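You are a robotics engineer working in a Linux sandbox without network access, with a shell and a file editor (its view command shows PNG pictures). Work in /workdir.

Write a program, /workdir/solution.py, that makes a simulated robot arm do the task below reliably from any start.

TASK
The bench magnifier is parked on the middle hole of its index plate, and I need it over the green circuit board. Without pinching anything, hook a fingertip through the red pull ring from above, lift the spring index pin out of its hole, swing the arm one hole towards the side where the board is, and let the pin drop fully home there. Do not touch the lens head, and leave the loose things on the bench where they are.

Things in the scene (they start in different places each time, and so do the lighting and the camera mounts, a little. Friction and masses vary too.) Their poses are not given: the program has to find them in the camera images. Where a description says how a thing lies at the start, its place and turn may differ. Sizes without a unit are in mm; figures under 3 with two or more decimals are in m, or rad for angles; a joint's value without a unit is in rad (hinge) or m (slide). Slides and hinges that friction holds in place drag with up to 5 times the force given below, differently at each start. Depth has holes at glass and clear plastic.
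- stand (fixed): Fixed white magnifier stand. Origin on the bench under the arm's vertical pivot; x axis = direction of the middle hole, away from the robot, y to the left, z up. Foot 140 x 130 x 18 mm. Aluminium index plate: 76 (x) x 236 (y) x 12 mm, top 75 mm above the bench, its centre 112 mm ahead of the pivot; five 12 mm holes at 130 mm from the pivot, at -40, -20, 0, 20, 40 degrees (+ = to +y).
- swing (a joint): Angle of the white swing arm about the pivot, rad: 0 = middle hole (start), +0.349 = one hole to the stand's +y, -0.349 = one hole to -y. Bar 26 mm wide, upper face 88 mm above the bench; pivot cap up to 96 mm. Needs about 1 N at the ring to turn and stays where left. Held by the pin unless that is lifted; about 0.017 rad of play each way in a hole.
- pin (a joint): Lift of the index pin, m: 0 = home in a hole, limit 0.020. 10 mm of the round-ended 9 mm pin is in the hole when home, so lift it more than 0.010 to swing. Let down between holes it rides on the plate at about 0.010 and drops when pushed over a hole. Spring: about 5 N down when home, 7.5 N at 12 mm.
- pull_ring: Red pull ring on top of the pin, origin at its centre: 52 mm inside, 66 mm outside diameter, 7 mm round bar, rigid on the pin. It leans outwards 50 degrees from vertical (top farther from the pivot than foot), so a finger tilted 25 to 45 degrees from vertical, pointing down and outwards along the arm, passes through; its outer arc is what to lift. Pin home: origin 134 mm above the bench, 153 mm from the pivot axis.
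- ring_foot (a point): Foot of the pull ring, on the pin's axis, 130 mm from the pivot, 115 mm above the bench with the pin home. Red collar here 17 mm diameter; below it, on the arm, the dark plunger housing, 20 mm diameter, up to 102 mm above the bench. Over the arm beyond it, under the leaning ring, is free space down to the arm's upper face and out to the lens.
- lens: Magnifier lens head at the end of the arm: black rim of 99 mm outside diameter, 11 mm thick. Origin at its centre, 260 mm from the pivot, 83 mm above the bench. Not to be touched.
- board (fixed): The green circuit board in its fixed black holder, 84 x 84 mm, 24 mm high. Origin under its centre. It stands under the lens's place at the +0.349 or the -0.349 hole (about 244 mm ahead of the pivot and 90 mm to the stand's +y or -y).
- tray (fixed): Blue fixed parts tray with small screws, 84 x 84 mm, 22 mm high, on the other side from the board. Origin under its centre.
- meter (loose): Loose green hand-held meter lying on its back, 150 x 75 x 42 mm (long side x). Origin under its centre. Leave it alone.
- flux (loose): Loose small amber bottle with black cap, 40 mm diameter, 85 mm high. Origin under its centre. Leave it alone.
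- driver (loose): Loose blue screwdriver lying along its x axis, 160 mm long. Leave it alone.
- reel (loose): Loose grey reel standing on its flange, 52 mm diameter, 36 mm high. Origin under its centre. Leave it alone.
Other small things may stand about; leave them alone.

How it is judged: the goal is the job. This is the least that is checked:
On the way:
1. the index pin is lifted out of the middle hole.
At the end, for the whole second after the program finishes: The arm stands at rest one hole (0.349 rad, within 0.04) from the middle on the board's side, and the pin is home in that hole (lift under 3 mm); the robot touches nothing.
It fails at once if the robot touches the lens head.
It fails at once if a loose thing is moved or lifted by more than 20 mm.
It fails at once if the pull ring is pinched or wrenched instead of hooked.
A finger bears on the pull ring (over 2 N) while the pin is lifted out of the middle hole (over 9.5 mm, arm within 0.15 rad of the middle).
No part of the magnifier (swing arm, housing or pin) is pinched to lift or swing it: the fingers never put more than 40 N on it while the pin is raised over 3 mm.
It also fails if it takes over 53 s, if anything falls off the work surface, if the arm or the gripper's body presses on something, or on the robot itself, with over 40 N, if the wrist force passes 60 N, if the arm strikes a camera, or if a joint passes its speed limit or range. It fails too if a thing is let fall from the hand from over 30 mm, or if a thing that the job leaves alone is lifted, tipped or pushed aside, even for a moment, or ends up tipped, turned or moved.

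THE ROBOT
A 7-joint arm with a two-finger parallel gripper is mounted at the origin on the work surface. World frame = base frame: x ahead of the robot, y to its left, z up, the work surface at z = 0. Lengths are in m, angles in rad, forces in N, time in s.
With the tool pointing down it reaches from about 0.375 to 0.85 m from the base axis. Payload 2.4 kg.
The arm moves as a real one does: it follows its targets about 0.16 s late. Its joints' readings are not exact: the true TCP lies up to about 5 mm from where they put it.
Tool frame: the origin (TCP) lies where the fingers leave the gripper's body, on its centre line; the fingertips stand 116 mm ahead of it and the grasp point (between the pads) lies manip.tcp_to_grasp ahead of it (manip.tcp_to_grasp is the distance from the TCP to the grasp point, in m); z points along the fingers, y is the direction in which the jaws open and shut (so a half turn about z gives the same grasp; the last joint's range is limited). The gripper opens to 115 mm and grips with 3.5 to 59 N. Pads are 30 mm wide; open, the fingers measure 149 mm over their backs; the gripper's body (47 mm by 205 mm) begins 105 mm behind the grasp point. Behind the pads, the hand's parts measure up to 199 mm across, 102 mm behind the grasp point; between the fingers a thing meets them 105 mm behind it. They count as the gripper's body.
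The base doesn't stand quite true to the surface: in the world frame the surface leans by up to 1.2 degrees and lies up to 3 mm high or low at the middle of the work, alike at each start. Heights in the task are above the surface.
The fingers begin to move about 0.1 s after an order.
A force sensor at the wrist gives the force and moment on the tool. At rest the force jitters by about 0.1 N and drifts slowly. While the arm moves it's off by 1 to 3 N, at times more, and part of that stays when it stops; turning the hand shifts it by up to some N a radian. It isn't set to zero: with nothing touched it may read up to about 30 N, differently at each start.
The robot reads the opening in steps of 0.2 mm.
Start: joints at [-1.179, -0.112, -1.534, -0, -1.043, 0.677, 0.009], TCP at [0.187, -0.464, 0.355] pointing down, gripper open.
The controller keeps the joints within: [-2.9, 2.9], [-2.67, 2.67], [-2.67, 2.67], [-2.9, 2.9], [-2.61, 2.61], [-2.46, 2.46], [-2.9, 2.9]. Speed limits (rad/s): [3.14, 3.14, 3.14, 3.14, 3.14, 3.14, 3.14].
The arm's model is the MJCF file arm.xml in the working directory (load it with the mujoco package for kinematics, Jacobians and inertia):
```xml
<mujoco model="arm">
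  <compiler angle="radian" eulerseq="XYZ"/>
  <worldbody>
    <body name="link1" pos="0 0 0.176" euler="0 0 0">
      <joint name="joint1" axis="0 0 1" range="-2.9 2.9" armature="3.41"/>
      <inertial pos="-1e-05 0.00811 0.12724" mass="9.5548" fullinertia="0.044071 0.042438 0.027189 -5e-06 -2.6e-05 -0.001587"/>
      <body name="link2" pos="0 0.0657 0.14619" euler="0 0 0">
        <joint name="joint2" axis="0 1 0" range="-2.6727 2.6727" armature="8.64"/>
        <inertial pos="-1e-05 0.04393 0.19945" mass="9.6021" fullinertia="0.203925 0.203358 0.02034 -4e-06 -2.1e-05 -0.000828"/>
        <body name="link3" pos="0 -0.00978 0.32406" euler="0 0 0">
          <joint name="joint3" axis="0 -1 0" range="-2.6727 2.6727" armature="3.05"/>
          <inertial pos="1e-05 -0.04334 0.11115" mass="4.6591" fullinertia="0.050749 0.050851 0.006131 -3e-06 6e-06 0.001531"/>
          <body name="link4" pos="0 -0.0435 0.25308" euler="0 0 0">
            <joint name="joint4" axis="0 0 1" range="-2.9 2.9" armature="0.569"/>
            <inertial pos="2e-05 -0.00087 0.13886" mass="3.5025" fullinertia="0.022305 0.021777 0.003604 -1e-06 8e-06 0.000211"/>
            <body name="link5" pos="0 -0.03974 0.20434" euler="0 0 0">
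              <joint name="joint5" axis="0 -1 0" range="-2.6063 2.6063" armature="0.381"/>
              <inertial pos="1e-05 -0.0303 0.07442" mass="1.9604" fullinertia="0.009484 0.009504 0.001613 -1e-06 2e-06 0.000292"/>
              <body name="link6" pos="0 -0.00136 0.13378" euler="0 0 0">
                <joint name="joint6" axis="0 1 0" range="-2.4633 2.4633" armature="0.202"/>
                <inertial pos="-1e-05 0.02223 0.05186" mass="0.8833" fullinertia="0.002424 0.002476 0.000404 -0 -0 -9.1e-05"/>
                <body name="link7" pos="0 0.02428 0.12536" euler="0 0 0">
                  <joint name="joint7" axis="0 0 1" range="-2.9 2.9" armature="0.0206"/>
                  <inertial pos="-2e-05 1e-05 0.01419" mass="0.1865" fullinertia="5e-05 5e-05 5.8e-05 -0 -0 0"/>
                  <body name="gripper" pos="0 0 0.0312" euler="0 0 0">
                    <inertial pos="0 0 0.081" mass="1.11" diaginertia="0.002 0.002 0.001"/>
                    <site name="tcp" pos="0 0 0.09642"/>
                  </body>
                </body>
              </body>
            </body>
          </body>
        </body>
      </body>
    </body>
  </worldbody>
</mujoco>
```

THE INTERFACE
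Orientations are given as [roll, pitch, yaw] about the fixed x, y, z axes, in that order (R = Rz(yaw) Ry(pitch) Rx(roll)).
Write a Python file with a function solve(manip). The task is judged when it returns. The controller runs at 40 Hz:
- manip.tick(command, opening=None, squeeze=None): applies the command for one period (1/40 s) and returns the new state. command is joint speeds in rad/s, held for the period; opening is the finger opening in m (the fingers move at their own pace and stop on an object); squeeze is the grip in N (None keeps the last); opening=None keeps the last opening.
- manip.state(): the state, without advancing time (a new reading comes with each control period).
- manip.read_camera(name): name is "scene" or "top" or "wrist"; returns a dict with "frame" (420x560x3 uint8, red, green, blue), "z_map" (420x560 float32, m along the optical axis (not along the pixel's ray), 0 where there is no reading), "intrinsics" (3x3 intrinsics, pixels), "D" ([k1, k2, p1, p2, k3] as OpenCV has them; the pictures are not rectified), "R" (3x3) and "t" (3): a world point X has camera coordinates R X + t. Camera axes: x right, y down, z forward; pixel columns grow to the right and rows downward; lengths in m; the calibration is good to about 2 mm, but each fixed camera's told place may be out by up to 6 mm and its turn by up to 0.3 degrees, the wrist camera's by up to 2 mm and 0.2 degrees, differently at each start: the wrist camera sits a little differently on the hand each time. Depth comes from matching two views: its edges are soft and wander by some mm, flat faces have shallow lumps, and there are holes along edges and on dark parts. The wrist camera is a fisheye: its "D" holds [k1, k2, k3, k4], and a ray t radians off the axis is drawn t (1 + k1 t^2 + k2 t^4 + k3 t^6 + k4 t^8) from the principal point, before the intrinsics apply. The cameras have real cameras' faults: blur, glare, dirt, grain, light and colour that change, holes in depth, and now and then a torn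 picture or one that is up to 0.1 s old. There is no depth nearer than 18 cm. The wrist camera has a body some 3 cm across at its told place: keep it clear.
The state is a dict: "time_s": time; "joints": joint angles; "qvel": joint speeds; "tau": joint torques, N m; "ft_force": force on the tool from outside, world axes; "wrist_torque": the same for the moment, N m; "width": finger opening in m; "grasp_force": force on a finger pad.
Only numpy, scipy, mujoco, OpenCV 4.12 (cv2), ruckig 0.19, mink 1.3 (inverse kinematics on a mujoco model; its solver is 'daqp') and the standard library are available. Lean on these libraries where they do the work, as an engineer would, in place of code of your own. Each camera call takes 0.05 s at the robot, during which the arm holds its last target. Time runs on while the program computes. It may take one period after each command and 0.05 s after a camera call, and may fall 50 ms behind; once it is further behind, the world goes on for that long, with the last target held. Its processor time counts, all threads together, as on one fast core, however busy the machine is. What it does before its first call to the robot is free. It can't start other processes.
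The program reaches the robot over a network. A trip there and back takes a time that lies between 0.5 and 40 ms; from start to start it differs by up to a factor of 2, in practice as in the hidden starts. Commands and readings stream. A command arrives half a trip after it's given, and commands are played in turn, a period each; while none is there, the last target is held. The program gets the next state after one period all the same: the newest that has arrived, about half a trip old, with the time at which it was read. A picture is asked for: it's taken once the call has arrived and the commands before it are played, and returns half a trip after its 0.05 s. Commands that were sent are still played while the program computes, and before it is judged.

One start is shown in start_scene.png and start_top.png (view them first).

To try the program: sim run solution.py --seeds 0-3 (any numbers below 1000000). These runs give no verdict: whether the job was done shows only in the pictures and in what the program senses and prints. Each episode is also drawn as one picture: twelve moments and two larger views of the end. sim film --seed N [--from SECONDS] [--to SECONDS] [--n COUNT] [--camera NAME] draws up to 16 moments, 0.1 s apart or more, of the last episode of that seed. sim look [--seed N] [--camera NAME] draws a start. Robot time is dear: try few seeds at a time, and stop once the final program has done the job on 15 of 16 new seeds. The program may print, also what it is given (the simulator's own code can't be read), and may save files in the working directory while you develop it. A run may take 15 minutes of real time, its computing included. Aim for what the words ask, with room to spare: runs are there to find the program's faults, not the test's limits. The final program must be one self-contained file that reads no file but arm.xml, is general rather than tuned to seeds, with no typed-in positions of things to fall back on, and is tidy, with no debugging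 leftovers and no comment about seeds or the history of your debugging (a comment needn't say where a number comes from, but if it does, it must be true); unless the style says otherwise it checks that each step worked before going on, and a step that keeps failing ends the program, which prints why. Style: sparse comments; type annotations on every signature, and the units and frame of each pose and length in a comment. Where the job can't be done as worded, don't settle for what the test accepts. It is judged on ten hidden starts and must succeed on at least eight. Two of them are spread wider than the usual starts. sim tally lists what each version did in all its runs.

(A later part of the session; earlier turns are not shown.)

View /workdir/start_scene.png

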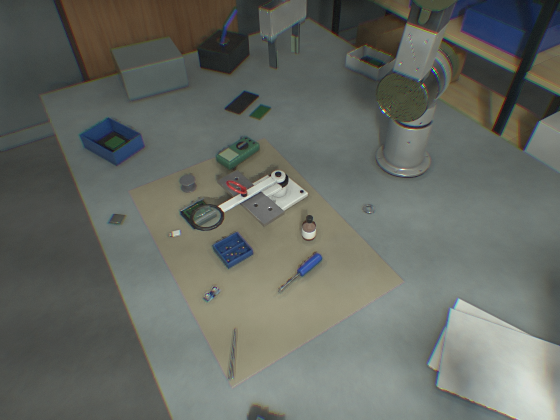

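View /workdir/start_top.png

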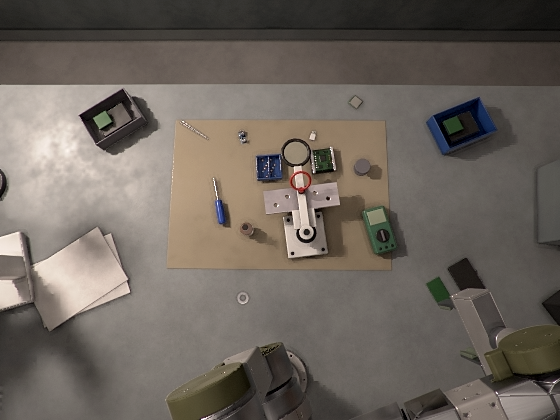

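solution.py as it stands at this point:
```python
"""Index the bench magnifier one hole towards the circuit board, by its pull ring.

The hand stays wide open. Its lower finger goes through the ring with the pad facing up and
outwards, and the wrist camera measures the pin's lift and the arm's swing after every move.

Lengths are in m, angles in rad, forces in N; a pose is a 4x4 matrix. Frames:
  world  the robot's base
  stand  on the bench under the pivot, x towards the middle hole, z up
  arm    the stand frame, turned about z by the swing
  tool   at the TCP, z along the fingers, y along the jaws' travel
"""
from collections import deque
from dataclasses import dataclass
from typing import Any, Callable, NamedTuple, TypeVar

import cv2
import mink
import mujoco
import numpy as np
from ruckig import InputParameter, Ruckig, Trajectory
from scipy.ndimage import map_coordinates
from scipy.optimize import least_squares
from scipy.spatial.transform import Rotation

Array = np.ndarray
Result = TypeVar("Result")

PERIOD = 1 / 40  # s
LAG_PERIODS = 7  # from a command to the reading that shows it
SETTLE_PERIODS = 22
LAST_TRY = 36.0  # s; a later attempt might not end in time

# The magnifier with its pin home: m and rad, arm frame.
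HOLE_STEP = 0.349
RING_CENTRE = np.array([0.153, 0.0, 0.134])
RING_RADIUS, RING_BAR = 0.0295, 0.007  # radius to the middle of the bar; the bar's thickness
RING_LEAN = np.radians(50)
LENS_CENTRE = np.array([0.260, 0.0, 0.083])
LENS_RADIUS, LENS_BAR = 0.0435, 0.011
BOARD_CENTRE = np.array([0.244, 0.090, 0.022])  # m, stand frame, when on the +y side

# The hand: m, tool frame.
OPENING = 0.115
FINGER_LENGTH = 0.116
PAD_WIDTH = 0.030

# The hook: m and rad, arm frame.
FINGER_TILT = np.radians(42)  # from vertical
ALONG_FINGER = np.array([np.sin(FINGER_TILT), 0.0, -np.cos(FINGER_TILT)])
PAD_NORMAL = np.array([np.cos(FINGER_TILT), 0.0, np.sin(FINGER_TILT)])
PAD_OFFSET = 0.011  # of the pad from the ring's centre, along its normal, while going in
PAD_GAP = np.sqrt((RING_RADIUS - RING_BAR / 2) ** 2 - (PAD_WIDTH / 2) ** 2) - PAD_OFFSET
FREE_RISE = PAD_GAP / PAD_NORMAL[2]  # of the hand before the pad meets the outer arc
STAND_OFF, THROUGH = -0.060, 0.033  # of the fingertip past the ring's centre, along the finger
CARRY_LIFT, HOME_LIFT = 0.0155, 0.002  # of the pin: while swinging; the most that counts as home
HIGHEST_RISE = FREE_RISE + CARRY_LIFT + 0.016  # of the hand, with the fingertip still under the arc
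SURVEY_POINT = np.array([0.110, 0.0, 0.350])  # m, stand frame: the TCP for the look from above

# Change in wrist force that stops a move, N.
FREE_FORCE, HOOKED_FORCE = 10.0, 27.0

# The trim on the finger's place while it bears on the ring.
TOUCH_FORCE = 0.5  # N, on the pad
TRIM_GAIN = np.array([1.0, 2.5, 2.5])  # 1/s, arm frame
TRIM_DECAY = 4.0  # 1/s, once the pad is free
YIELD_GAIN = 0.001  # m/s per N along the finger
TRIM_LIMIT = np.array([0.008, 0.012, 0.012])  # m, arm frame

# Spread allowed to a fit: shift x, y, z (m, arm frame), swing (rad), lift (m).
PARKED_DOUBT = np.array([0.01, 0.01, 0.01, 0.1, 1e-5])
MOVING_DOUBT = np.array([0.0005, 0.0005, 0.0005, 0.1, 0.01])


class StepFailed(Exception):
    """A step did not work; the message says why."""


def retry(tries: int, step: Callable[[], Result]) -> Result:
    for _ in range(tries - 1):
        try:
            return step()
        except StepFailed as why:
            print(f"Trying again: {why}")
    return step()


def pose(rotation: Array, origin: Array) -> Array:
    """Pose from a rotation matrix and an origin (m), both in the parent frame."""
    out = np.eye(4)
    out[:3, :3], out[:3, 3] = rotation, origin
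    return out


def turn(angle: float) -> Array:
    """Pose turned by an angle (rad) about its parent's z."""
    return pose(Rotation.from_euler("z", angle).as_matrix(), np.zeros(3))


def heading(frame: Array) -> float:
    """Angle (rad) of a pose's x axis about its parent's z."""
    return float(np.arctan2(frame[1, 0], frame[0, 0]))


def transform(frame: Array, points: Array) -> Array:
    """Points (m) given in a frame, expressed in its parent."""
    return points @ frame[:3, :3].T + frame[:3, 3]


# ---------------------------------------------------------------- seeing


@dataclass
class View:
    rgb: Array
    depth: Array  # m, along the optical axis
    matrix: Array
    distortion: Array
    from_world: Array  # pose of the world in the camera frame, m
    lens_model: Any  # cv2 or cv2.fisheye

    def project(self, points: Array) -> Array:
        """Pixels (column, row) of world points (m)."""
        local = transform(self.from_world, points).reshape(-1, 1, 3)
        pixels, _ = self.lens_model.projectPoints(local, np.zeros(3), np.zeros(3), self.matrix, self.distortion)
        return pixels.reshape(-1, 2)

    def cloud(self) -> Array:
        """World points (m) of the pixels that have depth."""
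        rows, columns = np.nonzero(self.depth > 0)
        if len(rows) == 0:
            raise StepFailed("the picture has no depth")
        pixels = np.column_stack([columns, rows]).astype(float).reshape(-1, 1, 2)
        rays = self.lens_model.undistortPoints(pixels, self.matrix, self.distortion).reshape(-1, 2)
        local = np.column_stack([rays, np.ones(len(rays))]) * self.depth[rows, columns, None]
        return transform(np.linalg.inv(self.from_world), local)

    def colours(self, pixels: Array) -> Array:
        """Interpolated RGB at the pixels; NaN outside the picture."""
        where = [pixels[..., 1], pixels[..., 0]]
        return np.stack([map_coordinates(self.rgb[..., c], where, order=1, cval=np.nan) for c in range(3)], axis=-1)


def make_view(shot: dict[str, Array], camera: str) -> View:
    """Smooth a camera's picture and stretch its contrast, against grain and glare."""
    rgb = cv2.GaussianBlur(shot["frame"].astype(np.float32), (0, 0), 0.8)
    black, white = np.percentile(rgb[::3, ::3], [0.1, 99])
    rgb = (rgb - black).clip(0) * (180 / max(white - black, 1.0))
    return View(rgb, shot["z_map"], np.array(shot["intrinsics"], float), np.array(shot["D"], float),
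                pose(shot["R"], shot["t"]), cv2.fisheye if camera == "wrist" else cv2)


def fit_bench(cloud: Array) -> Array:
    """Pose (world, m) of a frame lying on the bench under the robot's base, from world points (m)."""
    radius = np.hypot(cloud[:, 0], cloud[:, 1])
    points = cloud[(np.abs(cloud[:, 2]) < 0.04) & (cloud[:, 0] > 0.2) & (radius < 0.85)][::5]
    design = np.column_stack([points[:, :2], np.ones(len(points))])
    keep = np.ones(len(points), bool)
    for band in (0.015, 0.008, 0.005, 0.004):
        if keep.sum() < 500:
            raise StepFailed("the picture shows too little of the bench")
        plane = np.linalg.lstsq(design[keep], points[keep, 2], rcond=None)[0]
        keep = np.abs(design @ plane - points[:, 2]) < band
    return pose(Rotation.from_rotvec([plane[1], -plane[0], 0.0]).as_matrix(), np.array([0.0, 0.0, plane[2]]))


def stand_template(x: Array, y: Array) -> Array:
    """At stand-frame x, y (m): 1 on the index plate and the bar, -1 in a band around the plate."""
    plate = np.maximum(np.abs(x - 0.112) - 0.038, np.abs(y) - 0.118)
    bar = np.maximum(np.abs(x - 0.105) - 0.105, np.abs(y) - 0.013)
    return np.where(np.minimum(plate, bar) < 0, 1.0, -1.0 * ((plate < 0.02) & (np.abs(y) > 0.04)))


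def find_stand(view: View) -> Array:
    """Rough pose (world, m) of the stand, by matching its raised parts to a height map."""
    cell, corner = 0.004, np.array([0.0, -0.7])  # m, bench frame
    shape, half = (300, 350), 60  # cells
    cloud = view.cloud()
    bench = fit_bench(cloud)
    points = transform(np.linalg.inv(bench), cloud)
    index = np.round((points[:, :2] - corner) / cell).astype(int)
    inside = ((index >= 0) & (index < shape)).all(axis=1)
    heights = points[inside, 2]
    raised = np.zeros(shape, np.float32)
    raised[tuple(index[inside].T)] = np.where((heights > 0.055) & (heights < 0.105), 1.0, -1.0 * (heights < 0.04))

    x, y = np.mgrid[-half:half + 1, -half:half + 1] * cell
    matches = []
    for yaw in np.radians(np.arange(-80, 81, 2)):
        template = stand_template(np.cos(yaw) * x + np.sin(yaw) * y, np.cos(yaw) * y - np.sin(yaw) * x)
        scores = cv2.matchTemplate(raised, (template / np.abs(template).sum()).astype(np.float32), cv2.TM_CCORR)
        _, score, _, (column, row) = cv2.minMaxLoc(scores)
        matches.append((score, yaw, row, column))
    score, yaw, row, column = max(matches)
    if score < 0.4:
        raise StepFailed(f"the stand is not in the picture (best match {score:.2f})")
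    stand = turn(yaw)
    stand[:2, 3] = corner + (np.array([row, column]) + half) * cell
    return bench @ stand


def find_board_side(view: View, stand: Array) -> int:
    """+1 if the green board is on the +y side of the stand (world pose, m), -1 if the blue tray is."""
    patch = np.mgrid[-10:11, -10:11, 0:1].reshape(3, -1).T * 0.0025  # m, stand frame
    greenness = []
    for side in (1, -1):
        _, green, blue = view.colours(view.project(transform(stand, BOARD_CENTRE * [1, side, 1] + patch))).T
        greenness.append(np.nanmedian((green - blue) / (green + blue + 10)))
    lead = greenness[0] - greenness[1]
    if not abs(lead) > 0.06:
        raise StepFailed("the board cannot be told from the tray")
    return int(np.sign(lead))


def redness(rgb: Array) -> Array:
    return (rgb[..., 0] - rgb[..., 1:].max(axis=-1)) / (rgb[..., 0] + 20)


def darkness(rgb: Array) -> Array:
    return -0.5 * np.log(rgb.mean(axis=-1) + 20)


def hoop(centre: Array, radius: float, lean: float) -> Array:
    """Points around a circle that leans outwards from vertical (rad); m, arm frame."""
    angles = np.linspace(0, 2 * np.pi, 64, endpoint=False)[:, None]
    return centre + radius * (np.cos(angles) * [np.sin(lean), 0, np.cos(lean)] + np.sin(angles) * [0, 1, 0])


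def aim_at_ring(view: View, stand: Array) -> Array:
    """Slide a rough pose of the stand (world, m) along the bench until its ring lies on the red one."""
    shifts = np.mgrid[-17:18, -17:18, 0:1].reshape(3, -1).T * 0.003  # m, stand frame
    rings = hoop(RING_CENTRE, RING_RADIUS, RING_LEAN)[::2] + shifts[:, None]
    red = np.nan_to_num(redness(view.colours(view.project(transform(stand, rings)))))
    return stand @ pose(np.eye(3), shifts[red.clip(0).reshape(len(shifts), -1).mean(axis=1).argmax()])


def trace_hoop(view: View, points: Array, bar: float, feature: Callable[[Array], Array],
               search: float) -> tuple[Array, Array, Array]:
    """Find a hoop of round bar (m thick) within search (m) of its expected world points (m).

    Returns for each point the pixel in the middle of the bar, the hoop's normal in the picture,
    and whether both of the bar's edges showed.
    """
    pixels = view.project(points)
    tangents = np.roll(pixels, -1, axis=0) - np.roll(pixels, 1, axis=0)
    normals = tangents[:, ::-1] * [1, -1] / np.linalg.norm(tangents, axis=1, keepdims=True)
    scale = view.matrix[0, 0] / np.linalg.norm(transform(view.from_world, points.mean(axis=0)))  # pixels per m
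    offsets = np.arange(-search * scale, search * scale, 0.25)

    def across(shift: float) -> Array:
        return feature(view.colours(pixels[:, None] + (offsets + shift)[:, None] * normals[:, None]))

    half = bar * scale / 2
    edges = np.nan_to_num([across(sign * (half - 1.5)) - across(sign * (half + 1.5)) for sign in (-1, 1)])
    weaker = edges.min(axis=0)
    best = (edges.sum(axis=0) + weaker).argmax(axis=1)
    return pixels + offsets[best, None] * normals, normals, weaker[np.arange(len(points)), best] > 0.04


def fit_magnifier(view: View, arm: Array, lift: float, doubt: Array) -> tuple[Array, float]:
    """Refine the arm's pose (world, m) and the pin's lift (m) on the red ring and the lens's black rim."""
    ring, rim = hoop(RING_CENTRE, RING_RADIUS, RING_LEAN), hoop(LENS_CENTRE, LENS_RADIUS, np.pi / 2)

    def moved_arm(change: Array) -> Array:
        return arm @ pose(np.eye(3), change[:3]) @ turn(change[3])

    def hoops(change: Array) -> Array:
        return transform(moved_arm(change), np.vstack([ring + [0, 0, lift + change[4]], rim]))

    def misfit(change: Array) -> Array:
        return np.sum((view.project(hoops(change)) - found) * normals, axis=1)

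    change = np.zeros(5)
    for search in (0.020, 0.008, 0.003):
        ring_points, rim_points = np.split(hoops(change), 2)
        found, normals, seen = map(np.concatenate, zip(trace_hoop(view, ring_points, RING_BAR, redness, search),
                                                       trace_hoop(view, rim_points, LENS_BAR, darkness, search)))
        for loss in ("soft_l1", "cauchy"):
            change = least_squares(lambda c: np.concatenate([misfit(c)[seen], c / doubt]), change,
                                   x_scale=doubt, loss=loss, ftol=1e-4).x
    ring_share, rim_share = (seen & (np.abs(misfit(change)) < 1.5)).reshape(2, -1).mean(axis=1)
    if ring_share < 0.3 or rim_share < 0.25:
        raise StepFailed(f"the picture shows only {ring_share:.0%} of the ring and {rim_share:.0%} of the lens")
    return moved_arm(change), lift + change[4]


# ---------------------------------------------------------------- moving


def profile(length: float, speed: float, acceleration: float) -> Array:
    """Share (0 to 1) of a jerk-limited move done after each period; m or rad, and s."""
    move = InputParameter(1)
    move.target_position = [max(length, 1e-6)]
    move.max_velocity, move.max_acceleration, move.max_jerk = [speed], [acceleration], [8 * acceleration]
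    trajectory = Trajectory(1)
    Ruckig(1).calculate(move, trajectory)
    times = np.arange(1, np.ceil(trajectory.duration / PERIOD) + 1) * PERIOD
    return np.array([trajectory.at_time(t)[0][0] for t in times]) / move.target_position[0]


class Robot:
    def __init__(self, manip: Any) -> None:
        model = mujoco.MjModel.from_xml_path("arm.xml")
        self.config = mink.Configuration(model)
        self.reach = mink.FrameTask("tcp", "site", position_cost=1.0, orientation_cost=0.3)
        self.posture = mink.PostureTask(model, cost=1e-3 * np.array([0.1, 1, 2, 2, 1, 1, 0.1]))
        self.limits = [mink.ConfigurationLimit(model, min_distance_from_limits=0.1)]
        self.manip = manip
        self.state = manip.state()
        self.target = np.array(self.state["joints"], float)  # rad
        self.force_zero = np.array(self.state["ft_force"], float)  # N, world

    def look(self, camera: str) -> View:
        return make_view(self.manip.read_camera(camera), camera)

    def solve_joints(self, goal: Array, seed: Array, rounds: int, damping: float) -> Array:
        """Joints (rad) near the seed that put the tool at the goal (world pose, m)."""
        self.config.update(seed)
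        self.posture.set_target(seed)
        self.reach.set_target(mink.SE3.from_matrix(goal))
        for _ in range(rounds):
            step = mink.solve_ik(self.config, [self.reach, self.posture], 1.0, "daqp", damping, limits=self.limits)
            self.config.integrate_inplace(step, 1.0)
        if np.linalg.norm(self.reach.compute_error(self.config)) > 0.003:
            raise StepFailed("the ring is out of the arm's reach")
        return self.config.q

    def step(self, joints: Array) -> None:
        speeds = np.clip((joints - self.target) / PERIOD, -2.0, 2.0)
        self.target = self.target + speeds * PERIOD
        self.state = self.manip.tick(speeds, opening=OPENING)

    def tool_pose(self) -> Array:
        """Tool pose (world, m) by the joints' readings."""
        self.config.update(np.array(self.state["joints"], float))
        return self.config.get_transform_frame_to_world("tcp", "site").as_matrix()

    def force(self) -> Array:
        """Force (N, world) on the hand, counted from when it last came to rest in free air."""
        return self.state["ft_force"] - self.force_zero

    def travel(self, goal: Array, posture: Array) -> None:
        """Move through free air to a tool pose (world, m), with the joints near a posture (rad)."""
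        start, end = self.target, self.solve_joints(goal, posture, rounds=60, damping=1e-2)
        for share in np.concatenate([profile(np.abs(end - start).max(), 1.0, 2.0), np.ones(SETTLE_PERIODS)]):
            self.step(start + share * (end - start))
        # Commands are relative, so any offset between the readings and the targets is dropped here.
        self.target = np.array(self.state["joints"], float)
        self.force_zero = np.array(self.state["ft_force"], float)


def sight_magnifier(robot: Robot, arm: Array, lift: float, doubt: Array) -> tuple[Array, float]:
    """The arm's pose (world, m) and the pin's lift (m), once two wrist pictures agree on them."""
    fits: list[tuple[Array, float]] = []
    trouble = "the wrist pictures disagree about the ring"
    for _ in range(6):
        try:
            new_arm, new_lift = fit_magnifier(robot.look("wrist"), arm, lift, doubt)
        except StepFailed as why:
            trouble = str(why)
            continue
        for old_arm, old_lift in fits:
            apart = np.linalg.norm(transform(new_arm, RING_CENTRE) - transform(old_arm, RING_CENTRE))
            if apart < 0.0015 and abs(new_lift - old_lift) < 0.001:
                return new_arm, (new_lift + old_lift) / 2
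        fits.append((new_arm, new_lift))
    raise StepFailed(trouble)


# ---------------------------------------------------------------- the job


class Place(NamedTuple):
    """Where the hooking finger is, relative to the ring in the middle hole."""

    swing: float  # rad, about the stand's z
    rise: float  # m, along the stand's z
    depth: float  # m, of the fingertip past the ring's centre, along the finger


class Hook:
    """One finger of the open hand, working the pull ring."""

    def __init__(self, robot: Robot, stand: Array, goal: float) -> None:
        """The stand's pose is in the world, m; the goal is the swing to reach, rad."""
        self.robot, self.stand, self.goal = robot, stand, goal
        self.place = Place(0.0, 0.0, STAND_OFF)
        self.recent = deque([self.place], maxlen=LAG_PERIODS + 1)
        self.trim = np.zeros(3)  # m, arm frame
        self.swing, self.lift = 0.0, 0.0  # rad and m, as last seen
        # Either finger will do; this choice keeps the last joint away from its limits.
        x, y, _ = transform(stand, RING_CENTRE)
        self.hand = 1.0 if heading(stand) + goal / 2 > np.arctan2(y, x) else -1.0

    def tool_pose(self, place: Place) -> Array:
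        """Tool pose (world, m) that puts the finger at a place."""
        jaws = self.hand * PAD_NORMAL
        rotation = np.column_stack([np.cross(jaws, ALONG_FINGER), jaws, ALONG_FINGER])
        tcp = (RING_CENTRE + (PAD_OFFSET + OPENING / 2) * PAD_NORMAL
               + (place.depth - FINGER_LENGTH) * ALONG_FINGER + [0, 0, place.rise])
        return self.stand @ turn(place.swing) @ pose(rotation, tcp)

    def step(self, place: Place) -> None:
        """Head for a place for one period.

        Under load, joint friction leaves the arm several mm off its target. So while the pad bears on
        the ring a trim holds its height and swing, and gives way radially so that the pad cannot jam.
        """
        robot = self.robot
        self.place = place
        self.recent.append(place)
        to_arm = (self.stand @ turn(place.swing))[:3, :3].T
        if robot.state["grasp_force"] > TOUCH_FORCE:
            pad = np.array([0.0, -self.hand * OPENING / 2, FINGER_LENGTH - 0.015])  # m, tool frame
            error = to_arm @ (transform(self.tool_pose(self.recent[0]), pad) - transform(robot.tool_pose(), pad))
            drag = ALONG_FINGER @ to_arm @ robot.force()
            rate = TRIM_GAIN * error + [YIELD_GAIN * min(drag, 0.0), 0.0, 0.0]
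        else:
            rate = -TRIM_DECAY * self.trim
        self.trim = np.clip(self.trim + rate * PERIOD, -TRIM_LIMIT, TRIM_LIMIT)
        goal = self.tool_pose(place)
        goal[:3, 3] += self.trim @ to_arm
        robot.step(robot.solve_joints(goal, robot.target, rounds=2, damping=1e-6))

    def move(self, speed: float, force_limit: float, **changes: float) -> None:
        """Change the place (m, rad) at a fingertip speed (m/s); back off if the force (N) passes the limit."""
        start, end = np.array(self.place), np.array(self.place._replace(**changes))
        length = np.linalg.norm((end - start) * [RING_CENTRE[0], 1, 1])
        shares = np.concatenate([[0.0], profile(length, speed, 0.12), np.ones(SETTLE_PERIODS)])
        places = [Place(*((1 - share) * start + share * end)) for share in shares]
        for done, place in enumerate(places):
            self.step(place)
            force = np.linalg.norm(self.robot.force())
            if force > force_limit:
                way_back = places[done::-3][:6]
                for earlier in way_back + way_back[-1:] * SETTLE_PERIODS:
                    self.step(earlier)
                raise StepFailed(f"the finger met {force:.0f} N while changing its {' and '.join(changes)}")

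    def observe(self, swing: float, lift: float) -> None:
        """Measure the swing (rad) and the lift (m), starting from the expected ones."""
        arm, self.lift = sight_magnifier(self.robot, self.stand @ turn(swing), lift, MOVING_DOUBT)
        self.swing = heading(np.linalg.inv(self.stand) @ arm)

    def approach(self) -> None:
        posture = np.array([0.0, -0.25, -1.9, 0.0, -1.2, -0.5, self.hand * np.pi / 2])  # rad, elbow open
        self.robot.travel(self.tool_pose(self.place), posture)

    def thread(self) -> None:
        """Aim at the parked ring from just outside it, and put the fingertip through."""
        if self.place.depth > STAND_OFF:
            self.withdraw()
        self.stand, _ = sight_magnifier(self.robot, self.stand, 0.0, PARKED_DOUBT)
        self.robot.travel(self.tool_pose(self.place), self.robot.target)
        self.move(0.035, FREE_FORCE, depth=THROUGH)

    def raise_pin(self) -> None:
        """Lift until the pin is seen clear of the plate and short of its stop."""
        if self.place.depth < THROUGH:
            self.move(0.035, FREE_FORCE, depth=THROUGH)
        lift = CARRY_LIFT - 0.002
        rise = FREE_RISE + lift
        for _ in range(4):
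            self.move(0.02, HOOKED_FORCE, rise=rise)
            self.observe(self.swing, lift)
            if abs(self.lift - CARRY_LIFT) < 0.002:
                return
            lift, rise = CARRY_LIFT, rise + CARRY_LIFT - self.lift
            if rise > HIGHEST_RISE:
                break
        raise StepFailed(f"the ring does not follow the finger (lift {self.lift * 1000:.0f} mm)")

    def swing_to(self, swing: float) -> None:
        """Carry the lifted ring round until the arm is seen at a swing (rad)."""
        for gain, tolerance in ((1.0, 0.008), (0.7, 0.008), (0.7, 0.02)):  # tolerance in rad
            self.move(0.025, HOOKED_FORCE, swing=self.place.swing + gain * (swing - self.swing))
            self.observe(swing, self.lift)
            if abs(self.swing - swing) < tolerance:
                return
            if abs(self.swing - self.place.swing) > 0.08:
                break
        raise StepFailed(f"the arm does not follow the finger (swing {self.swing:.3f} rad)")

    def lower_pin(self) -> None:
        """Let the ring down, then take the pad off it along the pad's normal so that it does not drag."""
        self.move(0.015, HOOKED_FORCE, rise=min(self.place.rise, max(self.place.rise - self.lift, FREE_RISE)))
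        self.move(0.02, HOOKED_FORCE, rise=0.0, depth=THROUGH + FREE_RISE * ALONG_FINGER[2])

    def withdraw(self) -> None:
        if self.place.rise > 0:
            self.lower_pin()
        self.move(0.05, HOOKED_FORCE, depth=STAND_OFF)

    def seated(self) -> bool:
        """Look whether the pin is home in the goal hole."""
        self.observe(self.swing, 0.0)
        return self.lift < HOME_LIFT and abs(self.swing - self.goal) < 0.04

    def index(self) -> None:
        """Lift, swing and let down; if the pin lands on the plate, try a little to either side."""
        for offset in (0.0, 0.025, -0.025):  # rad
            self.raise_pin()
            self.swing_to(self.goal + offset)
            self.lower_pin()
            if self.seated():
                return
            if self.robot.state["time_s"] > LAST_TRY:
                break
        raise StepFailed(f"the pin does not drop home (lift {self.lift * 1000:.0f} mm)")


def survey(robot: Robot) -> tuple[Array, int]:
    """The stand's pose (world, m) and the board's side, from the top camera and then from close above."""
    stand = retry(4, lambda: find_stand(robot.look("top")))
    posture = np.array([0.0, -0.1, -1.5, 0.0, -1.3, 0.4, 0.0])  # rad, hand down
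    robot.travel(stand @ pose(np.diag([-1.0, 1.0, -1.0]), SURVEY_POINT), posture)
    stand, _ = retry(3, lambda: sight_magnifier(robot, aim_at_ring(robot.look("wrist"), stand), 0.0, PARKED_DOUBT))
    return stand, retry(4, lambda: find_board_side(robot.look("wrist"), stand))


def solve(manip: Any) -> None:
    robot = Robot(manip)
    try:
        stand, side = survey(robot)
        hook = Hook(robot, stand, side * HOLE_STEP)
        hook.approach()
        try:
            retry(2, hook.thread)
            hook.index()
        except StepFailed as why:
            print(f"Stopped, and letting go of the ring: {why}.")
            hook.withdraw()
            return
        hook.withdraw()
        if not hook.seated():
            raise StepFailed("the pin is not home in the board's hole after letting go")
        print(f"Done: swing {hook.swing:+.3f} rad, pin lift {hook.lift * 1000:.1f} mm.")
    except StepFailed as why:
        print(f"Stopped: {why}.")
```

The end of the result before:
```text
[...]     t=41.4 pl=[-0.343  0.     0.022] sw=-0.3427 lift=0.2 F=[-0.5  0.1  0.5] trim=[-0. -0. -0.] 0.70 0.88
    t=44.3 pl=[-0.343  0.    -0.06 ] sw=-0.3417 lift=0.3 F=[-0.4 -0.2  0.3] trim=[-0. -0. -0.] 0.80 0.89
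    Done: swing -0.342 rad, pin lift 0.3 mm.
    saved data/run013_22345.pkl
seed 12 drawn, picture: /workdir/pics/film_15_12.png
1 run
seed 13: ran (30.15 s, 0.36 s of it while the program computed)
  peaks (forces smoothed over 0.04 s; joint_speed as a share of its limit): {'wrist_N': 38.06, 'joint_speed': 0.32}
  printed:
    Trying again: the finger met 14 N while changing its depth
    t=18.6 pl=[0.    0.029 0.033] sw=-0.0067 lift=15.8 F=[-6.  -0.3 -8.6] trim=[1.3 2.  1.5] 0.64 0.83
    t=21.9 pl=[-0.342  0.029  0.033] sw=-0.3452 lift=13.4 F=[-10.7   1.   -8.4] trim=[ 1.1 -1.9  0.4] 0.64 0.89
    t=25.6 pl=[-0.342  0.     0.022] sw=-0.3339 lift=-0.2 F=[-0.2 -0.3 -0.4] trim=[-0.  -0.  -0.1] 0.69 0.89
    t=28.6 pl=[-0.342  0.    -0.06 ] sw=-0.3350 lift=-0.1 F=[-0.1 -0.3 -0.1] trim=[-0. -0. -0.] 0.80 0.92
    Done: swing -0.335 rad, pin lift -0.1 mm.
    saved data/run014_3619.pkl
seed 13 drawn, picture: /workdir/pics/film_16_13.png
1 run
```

```bash
cd /workdir; python - <<'E'
s=open('solution.py').read()
def rep(a,b):
    global s
    assert s.count(a)==1,a
    s=s.replace(a,b)
rep('''        self.robot.travel(self.tool_pose(self.place), self.robot.target)
        self.move(0.035, FREE_FORCE, depth=THROUGH)
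''','''        self.robot.travel(self.tool_pose(self.place), self.robot.target)
        self.move(0.06, FREE_FORCE, depth=-0.010)
        self.move(0.016, FREE_FORCE, depth=THROUGH)
''')
rep("self.move(0.035, FREE_FORCE, depth=THROUGH)","self.move(0.016, FREE_FORCE, depth=THROUGH)")
rep("LAST_TRY = 36.0","LAST_TRY = 35.0")
rep("the wrist camera measures the pin's lift and the arm's swing after every move.","the wrist camera checks the pin's lift and the arm's swing after each step.")
rep("    found, normals, seen = map","    found, normals, seen = map")
rep("StepFailed(\"the ring is out of the arm's reach\")","StepFailed(\"the magnifier is out of the robot's reach\")")
rep("return pixels.reshape(-1, 2)","return pixels.reshape(-1, 2)")
rep('''    def lower_pin(self)''','''    def lower_pin(self)''')
rep('''    def withdraw(self) -> None:
''','''    def withdraw(self) -> None:
        """Put the pin down if it is held, and take the finger out of the ring."""
''')
rep("STAND_OFF, THROUGH = -0.060, 0.033  # of the fingertip past the ring's centre, along the finger",
    "STAND_OFF, AT_RING, THROUGH = -0.060, -0.010, 0.033  # of the fingertip past the ring's centre")
rep("depth=-0.010)","depth=AT_RING)")
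open('solution.py','w').write(s)
E
cat solution.py; awk 'length>120' solution.py
```

```text
"""Index the bench magnifier one hole towards the circuit board, by its pull ring.

The hand stays wide open. Its lower finger goes through the ring with the pad facing up and
outwards, and the wrist camera checks the pin's lift and the arm's swing after each step.

Lengths are in m, angles in rad, forces in N; a pose is a 4x4 matrix. Frames:
  world  the robot's base
  stand  on the bench under the pivot, x towards the middle hole, z up
  arm    the stand frame, turned about z by the swing
  tool   at the TCP, z along the fingers, y along the jaws' travel
"""
from collections import deque
from dataclasses import dataclass
from typing import Any, Callable, NamedTuple, TypeVar

import cv2
import mink
import mujoco
import numpy as np
from ruckig import InputParameter, Ruckig, Trajectory
from scipy.ndimage import map_coordinates
from scipy.optimize import least_squares
from scipy.spatial.transform import Rotation

Array = np.ndarray
Result = TypeVar("Result")

PERIOD = 1 / 40  # s
LAG_PERIODS = 7  # from a command to the reading that shows it
SETTLE_PERIODS = 22
LAST_TRY = 35.0  # s; a later attempt might not end in time

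# The magnifier with its pin home: m and rad, arm frame.
HOLE_STEP = 0.349
RING_CENTRE = np.array([0.153, 0.0, 0.134])
RING_RADIUS, RING_BAR = 0.0295, 0.007  # radius to the middle of the bar; the bar's thickness
RING_LEAN = np.radians(50)
LENS_CENTRE = np.array([0.260, 0.0, 0.083])
LENS_RADIUS, LENS_BAR = 0.0435, 0.011
BOARD_CENTRE = np.array([0.244, 0.090, 0.022])  # m, stand frame, when on the +y side

# The hand: m, tool frame.
OPENING = 0.115
FINGER_LENGTH = 0.116
PAD_WIDTH = 0.030

# The hook: m and rad, arm frame.
FINGER_TILT = np.radians(42)  # from vertical
ALONG_FINGER = np.array([np.sin(FINGER_TILT), 0.0, -np.cos(FINGER_TILT)])
PAD_NORMAL = np.array([np.cos(FINGER_TILT), 0.0, np.sin(FINGER_TILT)])
PAD_OFFSET = 0.011  # of the pad from the ring's centre, along its normal, while going in
PAD_GAP = np.sqrt((RING_RADIUS - RING_BAR / 2) ** 2 - (PAD_WIDTH / 2) ** 2) - PAD_OFFSET
FREE_RISE = PAD_GAP / PAD_NORMAL[2]  # of the hand before the pad meets the outer arc
STAND_OFF, AT_RING, THROUGH = -0.060, -0.010, 0.033  # of the fingertip past the ring's centre
CARRY_LIFT, HOME_LIFT = 0.0155, 0.002  # of the pin: while swinging; the most that counts as home
HIGHEST_RISE = FREE_RISE + CARRY_LIFT + 0.016  # of the hand, with the fingertip still under the arc
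SURVEY_POINT = np.array([0.110, 0.0, 0.350])  # m, stand frame: the TCP for the look from above

# Change in wrist force that stops a move, N.
FREE_FORCE, HOOKED_FORCE = 10.0, 27.0

# The trim on the finger's place while it bears on the ring.
TOUCH_FORCE = 0.5  # N, on the pad
TRIM_GAIN = np.array([1.0, 2.5, 2.5])  # 1/s, arm frame
TRIM_DECAY = 4.0  # 1/s, once the pad is free
YIELD_GAIN = 0.001  # m/s per N along the finger
TRIM_LIMIT = np.array([0.008, 0.012, 0.012])  # m, arm frame

# Spread allowed to a fit: shift x, y, z (m, arm frame), swing (rad), lift (m).
PARKED_DOUBT = np.array([0.01, 0.01, 0.01, 0.1, 1e-5])
MOVING_DOUBT = np.array([0.0005, 0.0005, 0.0005, 0.1, 0.01])


class StepFailed(Exception):
    """A step did not work; the message says why."""


def retry(tries: int, step: Callable[[], Result]) -> Result:
    for _ in range(tries - 1):
        try:
            return step()
        except StepFailed as why:
            print(f"Trying again: {why}")
    return step()


def pose(rotation: Array, origin: Array) -> Array:
    """Pose from a rotation matrix and an origin (m), both in the parent frame."""
    out = np.eye(4)
    out[:3, :3], out[:3, 3] = rotation, origin
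    return out


def turn(angle: float) -> Array:
    """Pose turned by an angle (rad) about its parent's z."""
    return pose(Rotation.from_euler("z", angle).as_matrix(), np.zeros(3))


def heading(frame: Array) -> float:
    """Angle (rad) of a pose's x axis about its parent's z."""
    return float(np.arctan2(frame[1, 0], frame[0, 0]))


def transform(frame: Array, points: Array) -> Array:
    """Points (m) given in a frame, expressed in its parent."""
    return points @ frame[:3, :3].T + frame[:3, 3]


# ---------------------------------------------------------------- seeing


@dataclass
class View:
    rgb: Array
    depth: Array  # m, along the optical axis
    matrix: Array
    distortion: Array
    from_world: Array  # pose of the world in the camera frame, m
    lens_model: Any  # cv2 or cv2.fisheye

    def project(self, points: Array) -> Array:
        """Pixels (column, row) of world points (m)."""
        local = transform(self.from_world, points).reshape(-1, 1, 3)
        pixels, _ = self.lens_model.projectPoints(local, np.zeros(3), np.zeros(3), self.matrix, self.distortion)
        return pixels.reshape(-1, 2)

    def cloud(self) -> Array:
        """World points (m) of the pixels that have depth."""
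        rows, columns = np.nonzero(self.depth > 0)
        if len(rows) == 0:
            raise StepFailed("the picture has no depth")
        pixels = np.column_stack([columns, rows]).astype(float).reshape(-1, 1, 2)
        rays = self.lens_model.undistortPoints(pixels, self.matrix, self.distortion).reshape(-1, 2)
        local = np.column_stack([rays, np.ones(len(rays))]) * self.depth[rows, columns, None]
        return transform(np.linalg.inv(self.from_world), local)

    def colours(self, pixels: Array) -> Array:
        """Interpolated RGB at the pixels; NaN outside the picture."""
        where = [pixels[..., 1], pixels[..., 0]]
        return np.stack([map_coordinates(self.rgb[..., c], where, order=1, cval=np.nan) for c in range(3)], axis=-1)


def make_view(shot: dict[str, Array], camera: str) -> View:
    """Smooth a camera's picture and stretch its contrast, against grain and glare."""
    rgb = cv2.GaussianBlur(shot["frame"].astype(np.float32), (0, 0), 0.8)
    black, white = np.percentile(rgb[::3, ::3], [0.1, 99])
    rgb = (rgb - black).clip(0) * (180 / max(white - black, 1.0))
    return View(rgb, shot["z_map"], np.array(shot["intrinsics"], float), np.array(shot["D"], float),
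                pose(shot["R"], shot["t"]), cv2.fisheye if camera == "wrist" else cv2)


def fit_bench(cloud: Array) -> Array:
    """Pose (world, m) of a frame lying on the bench under the robot's base, from world points (m)."""
    radius = np.hypot(cloud[:, 0], cloud[:, 1])
    points = cloud[(np.abs(cloud[:, 2]) < 0.04) & (cloud[:, 0] > 0.2) & (radius < 0.85)][::5]
    design = np.column_stack([points[:, :2], np.ones(len(points))])
    keep = np.ones(len(points), bool)
    for band in (0.015, 0.008, 0.005, 0.004):
        if keep.sum() < 500:
            raise StepFailed("the picture shows too little of the bench")
        plane = np.linalg.lstsq(design[keep], points[keep, 2], rcond=None)[0]
        keep = np.abs(design @ plane - points[:, 2]) < band
    return pose(Rotation.from_rotvec([plane[1], -plane[0], 0.0]).as_matrix(), np.array([0.0, 0.0, plane[2]]))


def stand_template(x: Array, y: Array) -> Array:
    """At stand-frame x, y (m): 1 on the index plate and the bar, -1 in a band around the plate."""
    plate = np.maximum(np.abs(x - 0.112) - 0.038, np.abs(y) - 0.118)
    bar = np.maximum(np.abs(x - 0.105) - 0.105, np.abs(y) - 0.013)
    return np.where(np.minimum(plate, bar) < 0, 1.0, -1.0 * ((plate < 0.02) & (np.abs(y) > 0.04)))


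def find_stand(view: View) -> Array:
    """Rough pose (world, m) of the stand, by matching its raised parts to a height map."""
    cell, corner = 0.004, np.array([0.0, -0.7])  # m, bench frame
    shape, half = (300, 350), 60  # cells
    cloud = view.cloud()
    bench = fit_bench(cloud)
    points = transform(np.linalg.inv(bench), cloud)
    index = np.round((points[:, :2] - corner) / cell).astype(int)
    inside = ((index >= 0) & (index < shape)).all(axis=1)
    heights = points[inside, 2]
    raised = np.zeros(shape, np.float32)
    raised[tuple(index[inside].T)] = np.where((heights > 0.055) & (heights < 0.105), 1.0, -1.0 * (heights < 0.04))

    x, y = np.mgrid[-half:half + 1, -half:half + 1] * cell
    matches = []
    for yaw in np.radians(np.arange(-80, 81, 2)):
        template = stand_template(np.cos(yaw) * x + np.sin(yaw) * y, np.cos(yaw) * y - np.sin(yaw) * x)
        scores = cv2.matchTemplate(raised, (template / np.abs(template).sum()).astype(np.float32), cv2.TM_CCORR)
        _, score, _, (column, row) = cv2.minMaxLoc(scores)
        matches.append((score, yaw, row, column))
    score, yaw, row, column = max(matches)
    if score < 0.4:
        raise StepFailed(f"the stand is not in the picture (best match {score:.2f})")
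    stand = turn(yaw)
    stand[:2, 3] = corner + (np.array([row, column]) + half) * cell
    return bench @ stand


def find_board_side(view: View, stand: Array) -> int:
    """+1 if the green board is on the +y side of the stand (world pose, m), -1 if the blue tray is."""
    patch = np.mgrid[-10:11, -10:11, 0:1].reshape(3, -1).T * 0.0025  # m, stand frame
    greenness = []
    for side in (1, -1):
        _, green, blue = view.colours(view.project(transform(stand, BOARD_CENTRE * [1, side, 1] + patch))).T
        greenness.append(np.nanmedian((green - blue) / (green + blue + 10)))
    lead = greenness[0] - greenness[1]
    if not abs(lead) > 0.06:
        raise StepFailed("the board cannot be told from the tray")
    return int(np.sign(lead))


def redness(rgb: Array) -> Array:
    return (rgb[..., 0] - rgb[..., 1:].max(axis=-1)) / (rgb[..., 0] + 20)


def darkness(rgb: Array) -> Array:
    return -0.5 * np.log(rgb.mean(axis=-1) + 20)


def hoop(centre: Array, radius: float, lean: float) -> Array:
    """Points around a circle that leans outwards from vertical (rad); m, arm frame."""
    angles = np.linspace(0, 2 * np.pi, 64, endpoint=False)[:, None]
    return centre + radius * (np.cos(angles) * [np.sin(lean), 0, np.cos(lean)] + np.sin(angles) * [0, 1, 0])


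def aim_at_ring(view: View, stand: Array) -> Array:
    """Slide a rough pose of the stand (world, m) along the bench until its ring lies on the red one."""
    shifts = np.mgrid[-17:18, -17:18, 0:1].reshape(3, -1).T * 0.003  # m, stand frame
    rings = hoop(RING_CENTRE, RING_RADIUS, RING_LEAN)[::2] + shifts[:, None]
    red = np.nan_to_num(redness(view.colours(view.project(transform(stand, rings)))))
    return stand @ pose(np.eye(3), shifts[red.clip(0).reshape(len(shifts), -1).mean(axis=1).argmax()])


def trace_hoop(view: View, points: Array, bar: float, feature: Callable[[Array], Array],
               search: float) -> tuple[Array, Array, Array]:
    """Find a hoop of round bar (m thick) within search (m) of its expected world points (m).

    Returns for each point the pixel in the middle of the bar, the hoop's normal in the picture,
    and whether both of the bar's edges showed.
    """
    pixels = view.project(points)
    tangents = np.roll(pixels, -1, axis=0) - np.roll(pixels, 1, axis=0)
    normals = tangents[:, ::-1] * [1, -1] / np.linalg.norm(tangents, axis=1, keepdims=True)
    scale = view.matrix[0, 0] / np.linalg.norm(transform(view.from_world, points.mean(axis=0)))  # pixels per m
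    offsets = np.arange(-search * scale, search * scale, 0.25)

    def across(shift: float) -> Array:
        return feature(view.colours(pixels[:, None] + (offsets + shift)[:, None] * normals[:, None]))

    half = bar * scale / 2
    edges = np.nan_to_num([across(sign * (half - 1.5)) - across(sign * (half + 1.5)) for sign in (-1, 1)])
    weaker = edges.min(axis=0)
    best = (edges.sum(axis=0) + weaker).argmax(axis=1)
    return pixels + offsets[best, None] * normals, normals, weaker[np.arange(len(points)), best] > 0.04


def fit_magnifier(view: View, arm: Array, lift: float, doubt: Array) -> tuple[Array, float]:
    """Refine the arm's pose (world, m) and the pin's lift (m) on the red ring and the lens's black rim."""
    ring, rim = hoop(RING_CENTRE, RING_RADIUS, RING_LEAN), hoop(LENS_CENTRE, LENS_RADIUS, np.pi / 2)

    def moved_arm(change: Array) -> Array:
        return arm @ pose(np.eye(3), change[:3]) @ turn(change[3])

    def hoops(change: Array) -> Array:
        return transform(moved_arm(change), np.vstack([ring + [0, 0, lift + change[4]], rim]))

    def misfit(change: Array) -> Array:
        return np.sum((view.project(hoops(change)) - found) * normals, axis=1)

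    change = np.zeros(5)
    for search in (0.020, 0.008, 0.003):
        ring_points, rim_points = np.split(hoops(change), 2)
        found, normals, seen = map(np.concatenate, zip(trace_hoop(view, ring_points, RING_BAR, redness, search),
                                                       trace_hoop(view, rim_points, LENS_BAR, darkness, search)))
        for loss in ("soft_l1", "cauchy"):
            change = least_squares(lambda c: np.concatenate([misfit(c)[seen], c / doubt]), change,
                                   x_scale=doubt, loss=loss, ftol=1e-4).x
    ring_share, rim_share = (seen & (np.abs(misfit(change)) < 1.5)).reshape(2, -1).mean(axis=1)
    if ring_share < 0.3 or rim_share < 0.25:
        raise StepFailed(f"the picture shows only {ring_share:.0%} of the ring and {rim_share:.0%} of the lens")
    return moved_arm(change), lift + change[4]


# ---------------------------------------------------------------- moving


def profile(length: float, speed: float, acceleration: float) -> Array:
    """Share (0 to 1) of a jerk-limited move done after each period; m or rad, and s."""
    move = InputParameter(1)
    move.target_position = [max(length, 1e-6)]
    move.max_velocity, move.max_acceleration, move.max_jerk = [speed], [acceleration], [8 * acceleration]
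    trajectory = Trajectory(1)
    Ruckig(1).calculate(move, trajectory)
    times = np.arange(1, np.ceil(trajectory.duration / PERIOD) + 1) * PERIOD
    return np.array([trajectory.at_time(t)[0][0] for t in times]) / move.target_position[0]


class Robot:
    def __init__(self, manip: Any) -> None:
        model = mujoco.MjModel.from_xml_path("arm.xml")
        self.config = mink.Configuration(model)
        self.reach = mink.FrameTask("tcp", "site", position_cost=1.0, orientation_cost=0.3)
        self.posture = mink.PostureTask(model, cost=1e-3 * np.array([0.1, 1, 2, 2, 1, 1, 0.1]))
        self.limits = [mink.ConfigurationLimit(model, min_distance_from_limits=0.1)]
        self.manip = manip
        self.state = manip.state()
        self.target = np.array(self.state["joints"], float)  # rad
        self.force_zero = np.array(self.state["ft_force"], float)  # N, world

    def look(self, camera: str) -> View:
        return make_view(self.manip.read_camera(camera), camera)

    def solve_joints(self, goal: Array, seed: Array, rounds: int, damping: float) -> Array:
        """Joints (rad) near the seed that put the tool at the goal (world pose, m)."""
        self.config.update(seed)
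        self.posture.set_target(seed)
        self.reach.set_target(mink.SE3.from_matrix(goal))
        for _ in range(rounds):
            step = mink.solve_ik(self.config, [self.reach, self.posture], 1.0, "daqp", damping, limits=self.limits)
            self.config.integrate_inplace(step, 1.0)
        if np.linalg.norm(self.reach.compute_error(self.config)) > 0.003:
            raise StepFailed("the magnifier is out of the robot's reach")
        return self.config.q

    def step(self, joints: Array) -> None:
        speeds = np.clip((joints - self.target) / PERIOD, -2.0, 2.0)
        self.target = self.target + speeds * PERIOD
        self.state = self.manip.tick(speeds, opening=OPENING)

    def tool_pose(self) -> Array:
        """Tool pose (world, m) by the joints' readings."""
        self.config.update(np.array(self.state["joints"], float))
        return self.config.get_transform_frame_to_world("tcp", "site").as_matrix()

    def force(self) -> Array:
        """Force (N, world) on the hand, counted from when it last came to rest in free air."""
        return self.state["ft_force"] - self.force_zero

    def travel(self, goal: Array, posture: Array) -> None:
        """Move through free air to a tool pose (world, m), with the joints near a posture (rad)."""
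        start, end = self.target, self.solve_joints(goal, posture, rounds=60, damping=1e-2)
        for share in np.concatenate([profile(np.abs(end - start).max(), 1.0, 2.0), np.ones(SETTLE_PERIODS)]):
            self.step(start + share * (end - start))
        # Commands are relative, so any offset between the readings and the targets is dropped here.
        self.target = np.array(self.state["joints"], float)
        self.force_zero = np.array(self.state["ft_force"], float)


def sight_magnifier(robot: Robot, arm: Array, lift: float, doubt: Array) -> tuple[Array, float]:
    """The arm's pose (world, m) and the pin's lift (m), once two wrist pictures agree on them."""
    fits: list[tuple[Array, float]] = []
    trouble = "the wrist pictures disagree about the ring"
    for _ in range(6):
        try:
            new_arm, new_lift = fit_magnifier(robot.look("wrist"), arm, lift, doubt)
        except StepFailed as why:
            trouble = str(why)
            continue
        for old_arm, old_lift in fits:
            apart = np.linalg.norm(transform(new_arm, RING_CENTRE) - transform(old_arm, RING_CENTRE))
            if apart < 0.0015 and abs(new_lift - old_lift) < 0.001:
                return new_arm, (new_lift + old_lift) / 2
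        fits.append((new_arm, new_lift))
    raise StepFailed(trouble)


# ---------------------------------------------------------------- the job


class Place(NamedTuple):
    """Where the hooking finger is, relative to the ring in the middle hole."""

    swing: float  # rad, about the stand's z
    rise: float  # m, along the stand's z
    depth: float  # m, of the fingertip past the ring's centre, along the finger


class Hook:
    """One finger of the open hand, working the pull ring."""

    def __init__(self, robot: Robot, stand: Array, goal: float) -> None:
        """The stand's pose is in the world, m; the goal is the swing to reach, rad."""
        self.robot, self.stand, self.goal = robot, stand, goal
        self.place = Place(0.0, 0.0, STAND_OFF)
        self.recent = deque([self.place], maxlen=LAG_PERIODS + 1)
        self.trim = np.zeros(3)  # m, arm frame
        self.swing, self.lift = 0.0, 0.0  # rad and m, as last seen
        # Either finger will do; this choice keeps the last joint away from its limits.
        x, y, _ = transform(stand, RING_CENTRE)
        self.hand = 1.0 if heading(stand) + goal / 2 > np.arctan2(y, x) else -1.0

    def tool_pose(self, place: Place) -> Array:
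        """Tool pose (world, m) that puts the finger at a place."""
        jaws = self.hand * PAD_NORMAL
        rotation = np.column_stack([np.cross(jaws, ALONG_FINGER), jaws, ALONG_FINGER])
        tcp = (RING_CENTRE + (PAD_OFFSET + OPENING / 2) * PAD_NORMAL
               + (place.depth - FINGER_LENGTH) * ALONG_FINGER + [0, 0, place.rise])
        return self.stand @ turn(place.swing) @ pose(rotation, tcp)

    def step(self, place: Place) -> None:
        """Head for a place for one period.

        Under load, joint friction leaves the arm several mm off its target. So while the pad bears on
        the ring a trim holds its height and swing, and gives way radially so that the pad cannot jam.
        """
        robot = self.robot
        self.place = place
        self.recent.append(place)
        to_arm = (self.stand @ turn(place.swing))[:3, :3].T
        if robot.state["grasp_force"] > TOUCH_FORCE:
            pad = np.array([0.0, -self.hand * OPENING / 2, FINGER_LENGTH - 0.015])  # m, tool frame
            error = to_arm @ (transform(self.tool_pose(self.recent[0]), pad) - transform(robot.tool_pose(), pad))
            drag = ALONG_FINGER @ to_arm @ robot.force()
            rate = TRIM_GAIN * error + [YIELD_GAIN * min(drag, 0.0), 0.0, 0.0]
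        else:
            rate = -TRIM_DECAY * self.trim
        self.trim = np.clip(self.trim + rate * PERIOD, -TRIM_LIMIT, TRIM_LIMIT)
        goal = self.tool_pose(place)
        goal[:3, 3] += self.trim @ to_arm
        robot.step(robot.solve_joints(goal, robot.target, rounds=2, damping=1e-6))

    def move(self, speed: float, force_limit: float, **changes: float) -> None:
        """Change the place (m, rad) at a fingertip speed (m/s); back off if the force (N) passes the limit."""
        start, end = np.array(self.place), np.array(self.place._replace(**changes))
        length = np.linalg.norm((end - start) * [RING_CENTRE[0], 1, 1])
        shares = np.concatenate([[0.0], profile(length, speed, 0.12), np.ones(SETTLE_PERIODS)])
        places = [Place(*((1 - share) * start + share * end)) for share in shares]
        for done, place in enumerate(places):
            self.step(place)
            force = np.linalg.norm(self.robot.force())
            if force > force_limit:
                way_back = places[done::-3][:6]
                for earlier in way_back + way_back[-1:] * SETTLE_PERIODS:
                    self.step(earlier)
                raise StepFailed(f"the finger met {force:.0f} N while changing its {' and '.join(changes)}")

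    def observe(self, swing: float, lift: float) -> None:
        """Measure the swing (rad) and the lift (m), starting from the expected ones."""
        arm, self.lift = sight_magnifier(self.robot, self.stand @ turn(swing), lift, MOVING_DOUBT)
        self.swing = heading(np.linalg.inv(self.stand) @ arm)

    def approach(self) -> None:
        posture = np.array([0.0, -0.25, -1.9, 0.0, -1.2, -0.5, self.hand * np.pi / 2])  # rad, elbow open
        self.robot.travel(self.tool_pose(self.place), posture)

    def thread(self) -> None:
        """Aim at the parked ring from just outside it, and put the fingertip through."""
        if self.place.depth > STAND_OFF:
            self.withdraw()
        self.stand, _ = sight_magnifier(self.robot, self.stand, 0.0, PARKED_DOUBT)
        self.robot.travel(self.tool_pose(self.place), self.robot.target)
        self.move(0.06, FREE_FORCE, depth=AT_RING)
        self.move(0.016, FREE_FORCE, depth=THROUGH)

    def raise_pin(self) -> None:
        """Lift until the pin is seen clear of the plate and short of its stop."""
        if self.place.depth < THROUGH:
            self.move(0.016, FREE_FORCE, depth=THROUGH)
        lift = CARRY_LIFT - 0.002
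        rise = FREE_RISE + lift
        for _ in range(4):
            self.move(0.02, HOOKED_FORCE, rise=rise)
            self.observe(self.swing, lift)
            if abs(self.lift - CARRY_LIFT) < 0.002:
                return
            lift, rise = CARRY_LIFT, rise + CARRY_LIFT - self.lift
            if rise > HIGHEST_RISE:
                break
        raise StepFailed(f"the ring does not follow the finger (lift {self.lift * 1000:.0f} mm)")

    def swing_to(self, swing: float) -> None:
        """Carry the lifted ring round until the arm is seen at a swing (rad)."""
        for gain, tolerance in ((1.0, 0.008), (0.7, 0.008), (0.7, 0.02)):  # tolerance in rad
            self.move(0.025, HOOKED_FORCE, swing=self.place.swing + gain * (swing - self.swing))
            self.observe(swing, self.lift)
            if abs(self.swing - swing) < tolerance:
                return
            if abs(self.swing - self.place.swing) > 0.08:
                break
        raise StepFailed(f"the arm does not follow the finger (swing {self.swing:.3f} rad)")

    def lower_pin(self) -> None:
        """Let the ring down, then take the pad off it along the pad's normal so that it does not drag."""
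        self.move(0.015, HOOKED_FORCE, rise=min(self.place.rise, max(self.place.rise - self.lift, FREE_RISE)))
        self.move(0.02, HOOKED_FORCE, rise=0.0, depth=THROUGH + FREE_RISE * ALONG_FINGER[2])

    def withdraw(self) -> None:
        """Put the pin down if it is held, and take the finger out of the ring."""
        if self.place.rise > 0:
            self.lower_pin()
        self.move(0.05, HOOKED_FORCE, depth=STAND_OFF)

    def seated(self) -> bool:
        """Look whether the pin is home in the goal hole."""
        self.observe(self.swing, 0.0)
        return self.lift < HOME_LIFT and abs(self.swing - self.goal) < 0.04

    def index(self) -> None:
        """Lift, swing and let down; if the pin lands on the plate, try a little to either side."""
        for offset in (0.0, 0.025, -0.025):  # rad
            self.raise_pin()
            self.swing_to(self.goal + offset)
            self.lower_pin()
            if self.seated():
                return
            if self.robot.state["time_s"] > LAST_TRY:
                break
        raise StepFailed(f"the pin does not drop home (lift {self.lift * 1000:.0f} mm)")


def survey(robot: Robot) -> tuple[Array, int]:
    """The stand's pose (world, m) and the board's side, from the top camera and then from close above."""
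    stand = retry(4, lambda: find_stand(robot.look("top")))
    posture = np.array([0.0, -0.1, -1.5, 0.0, -1.3, 0.4, 0.0])  # rad, hand down
    robot.travel(stand @ pose(np.diag([-1.0, 1.0, -1.0]), SURVEY_POINT), posture)
    stand, _ = retry(3, lambda: sight_magnifier(robot, aim_at_ring(robot.look("wrist"), stand), 0.0, PARKED_DOUBT))
    return stand, retry(4, lambda: find_board_side(robot.look("wrist"), stand))


def solve(manip: Any) -> None:
    robot = Robot(manip)
    try:
        stand, side = survey(robot)
        hook = Hook(robot, stand, side * HOLE_STEP)
        hook.approach()
        try:
            retry(2, hook.thread)
            hook.index()
        except StepFailed as why:
            print(f"Stopped, and letting go of the ring: {why}.")
            hook.withdraw()
            return
        hook.withdraw()
        if not hook.seated():
            raise StepFailed("the pin is not home in the board's hole after letting go")
        print(f"Done: swing {hook.swing:+.3f} rad, pin lift {hook.lift * 1000:.1f} mm.")
    except StepFailed as why:
        print(f"Stopped: {why}.")
```

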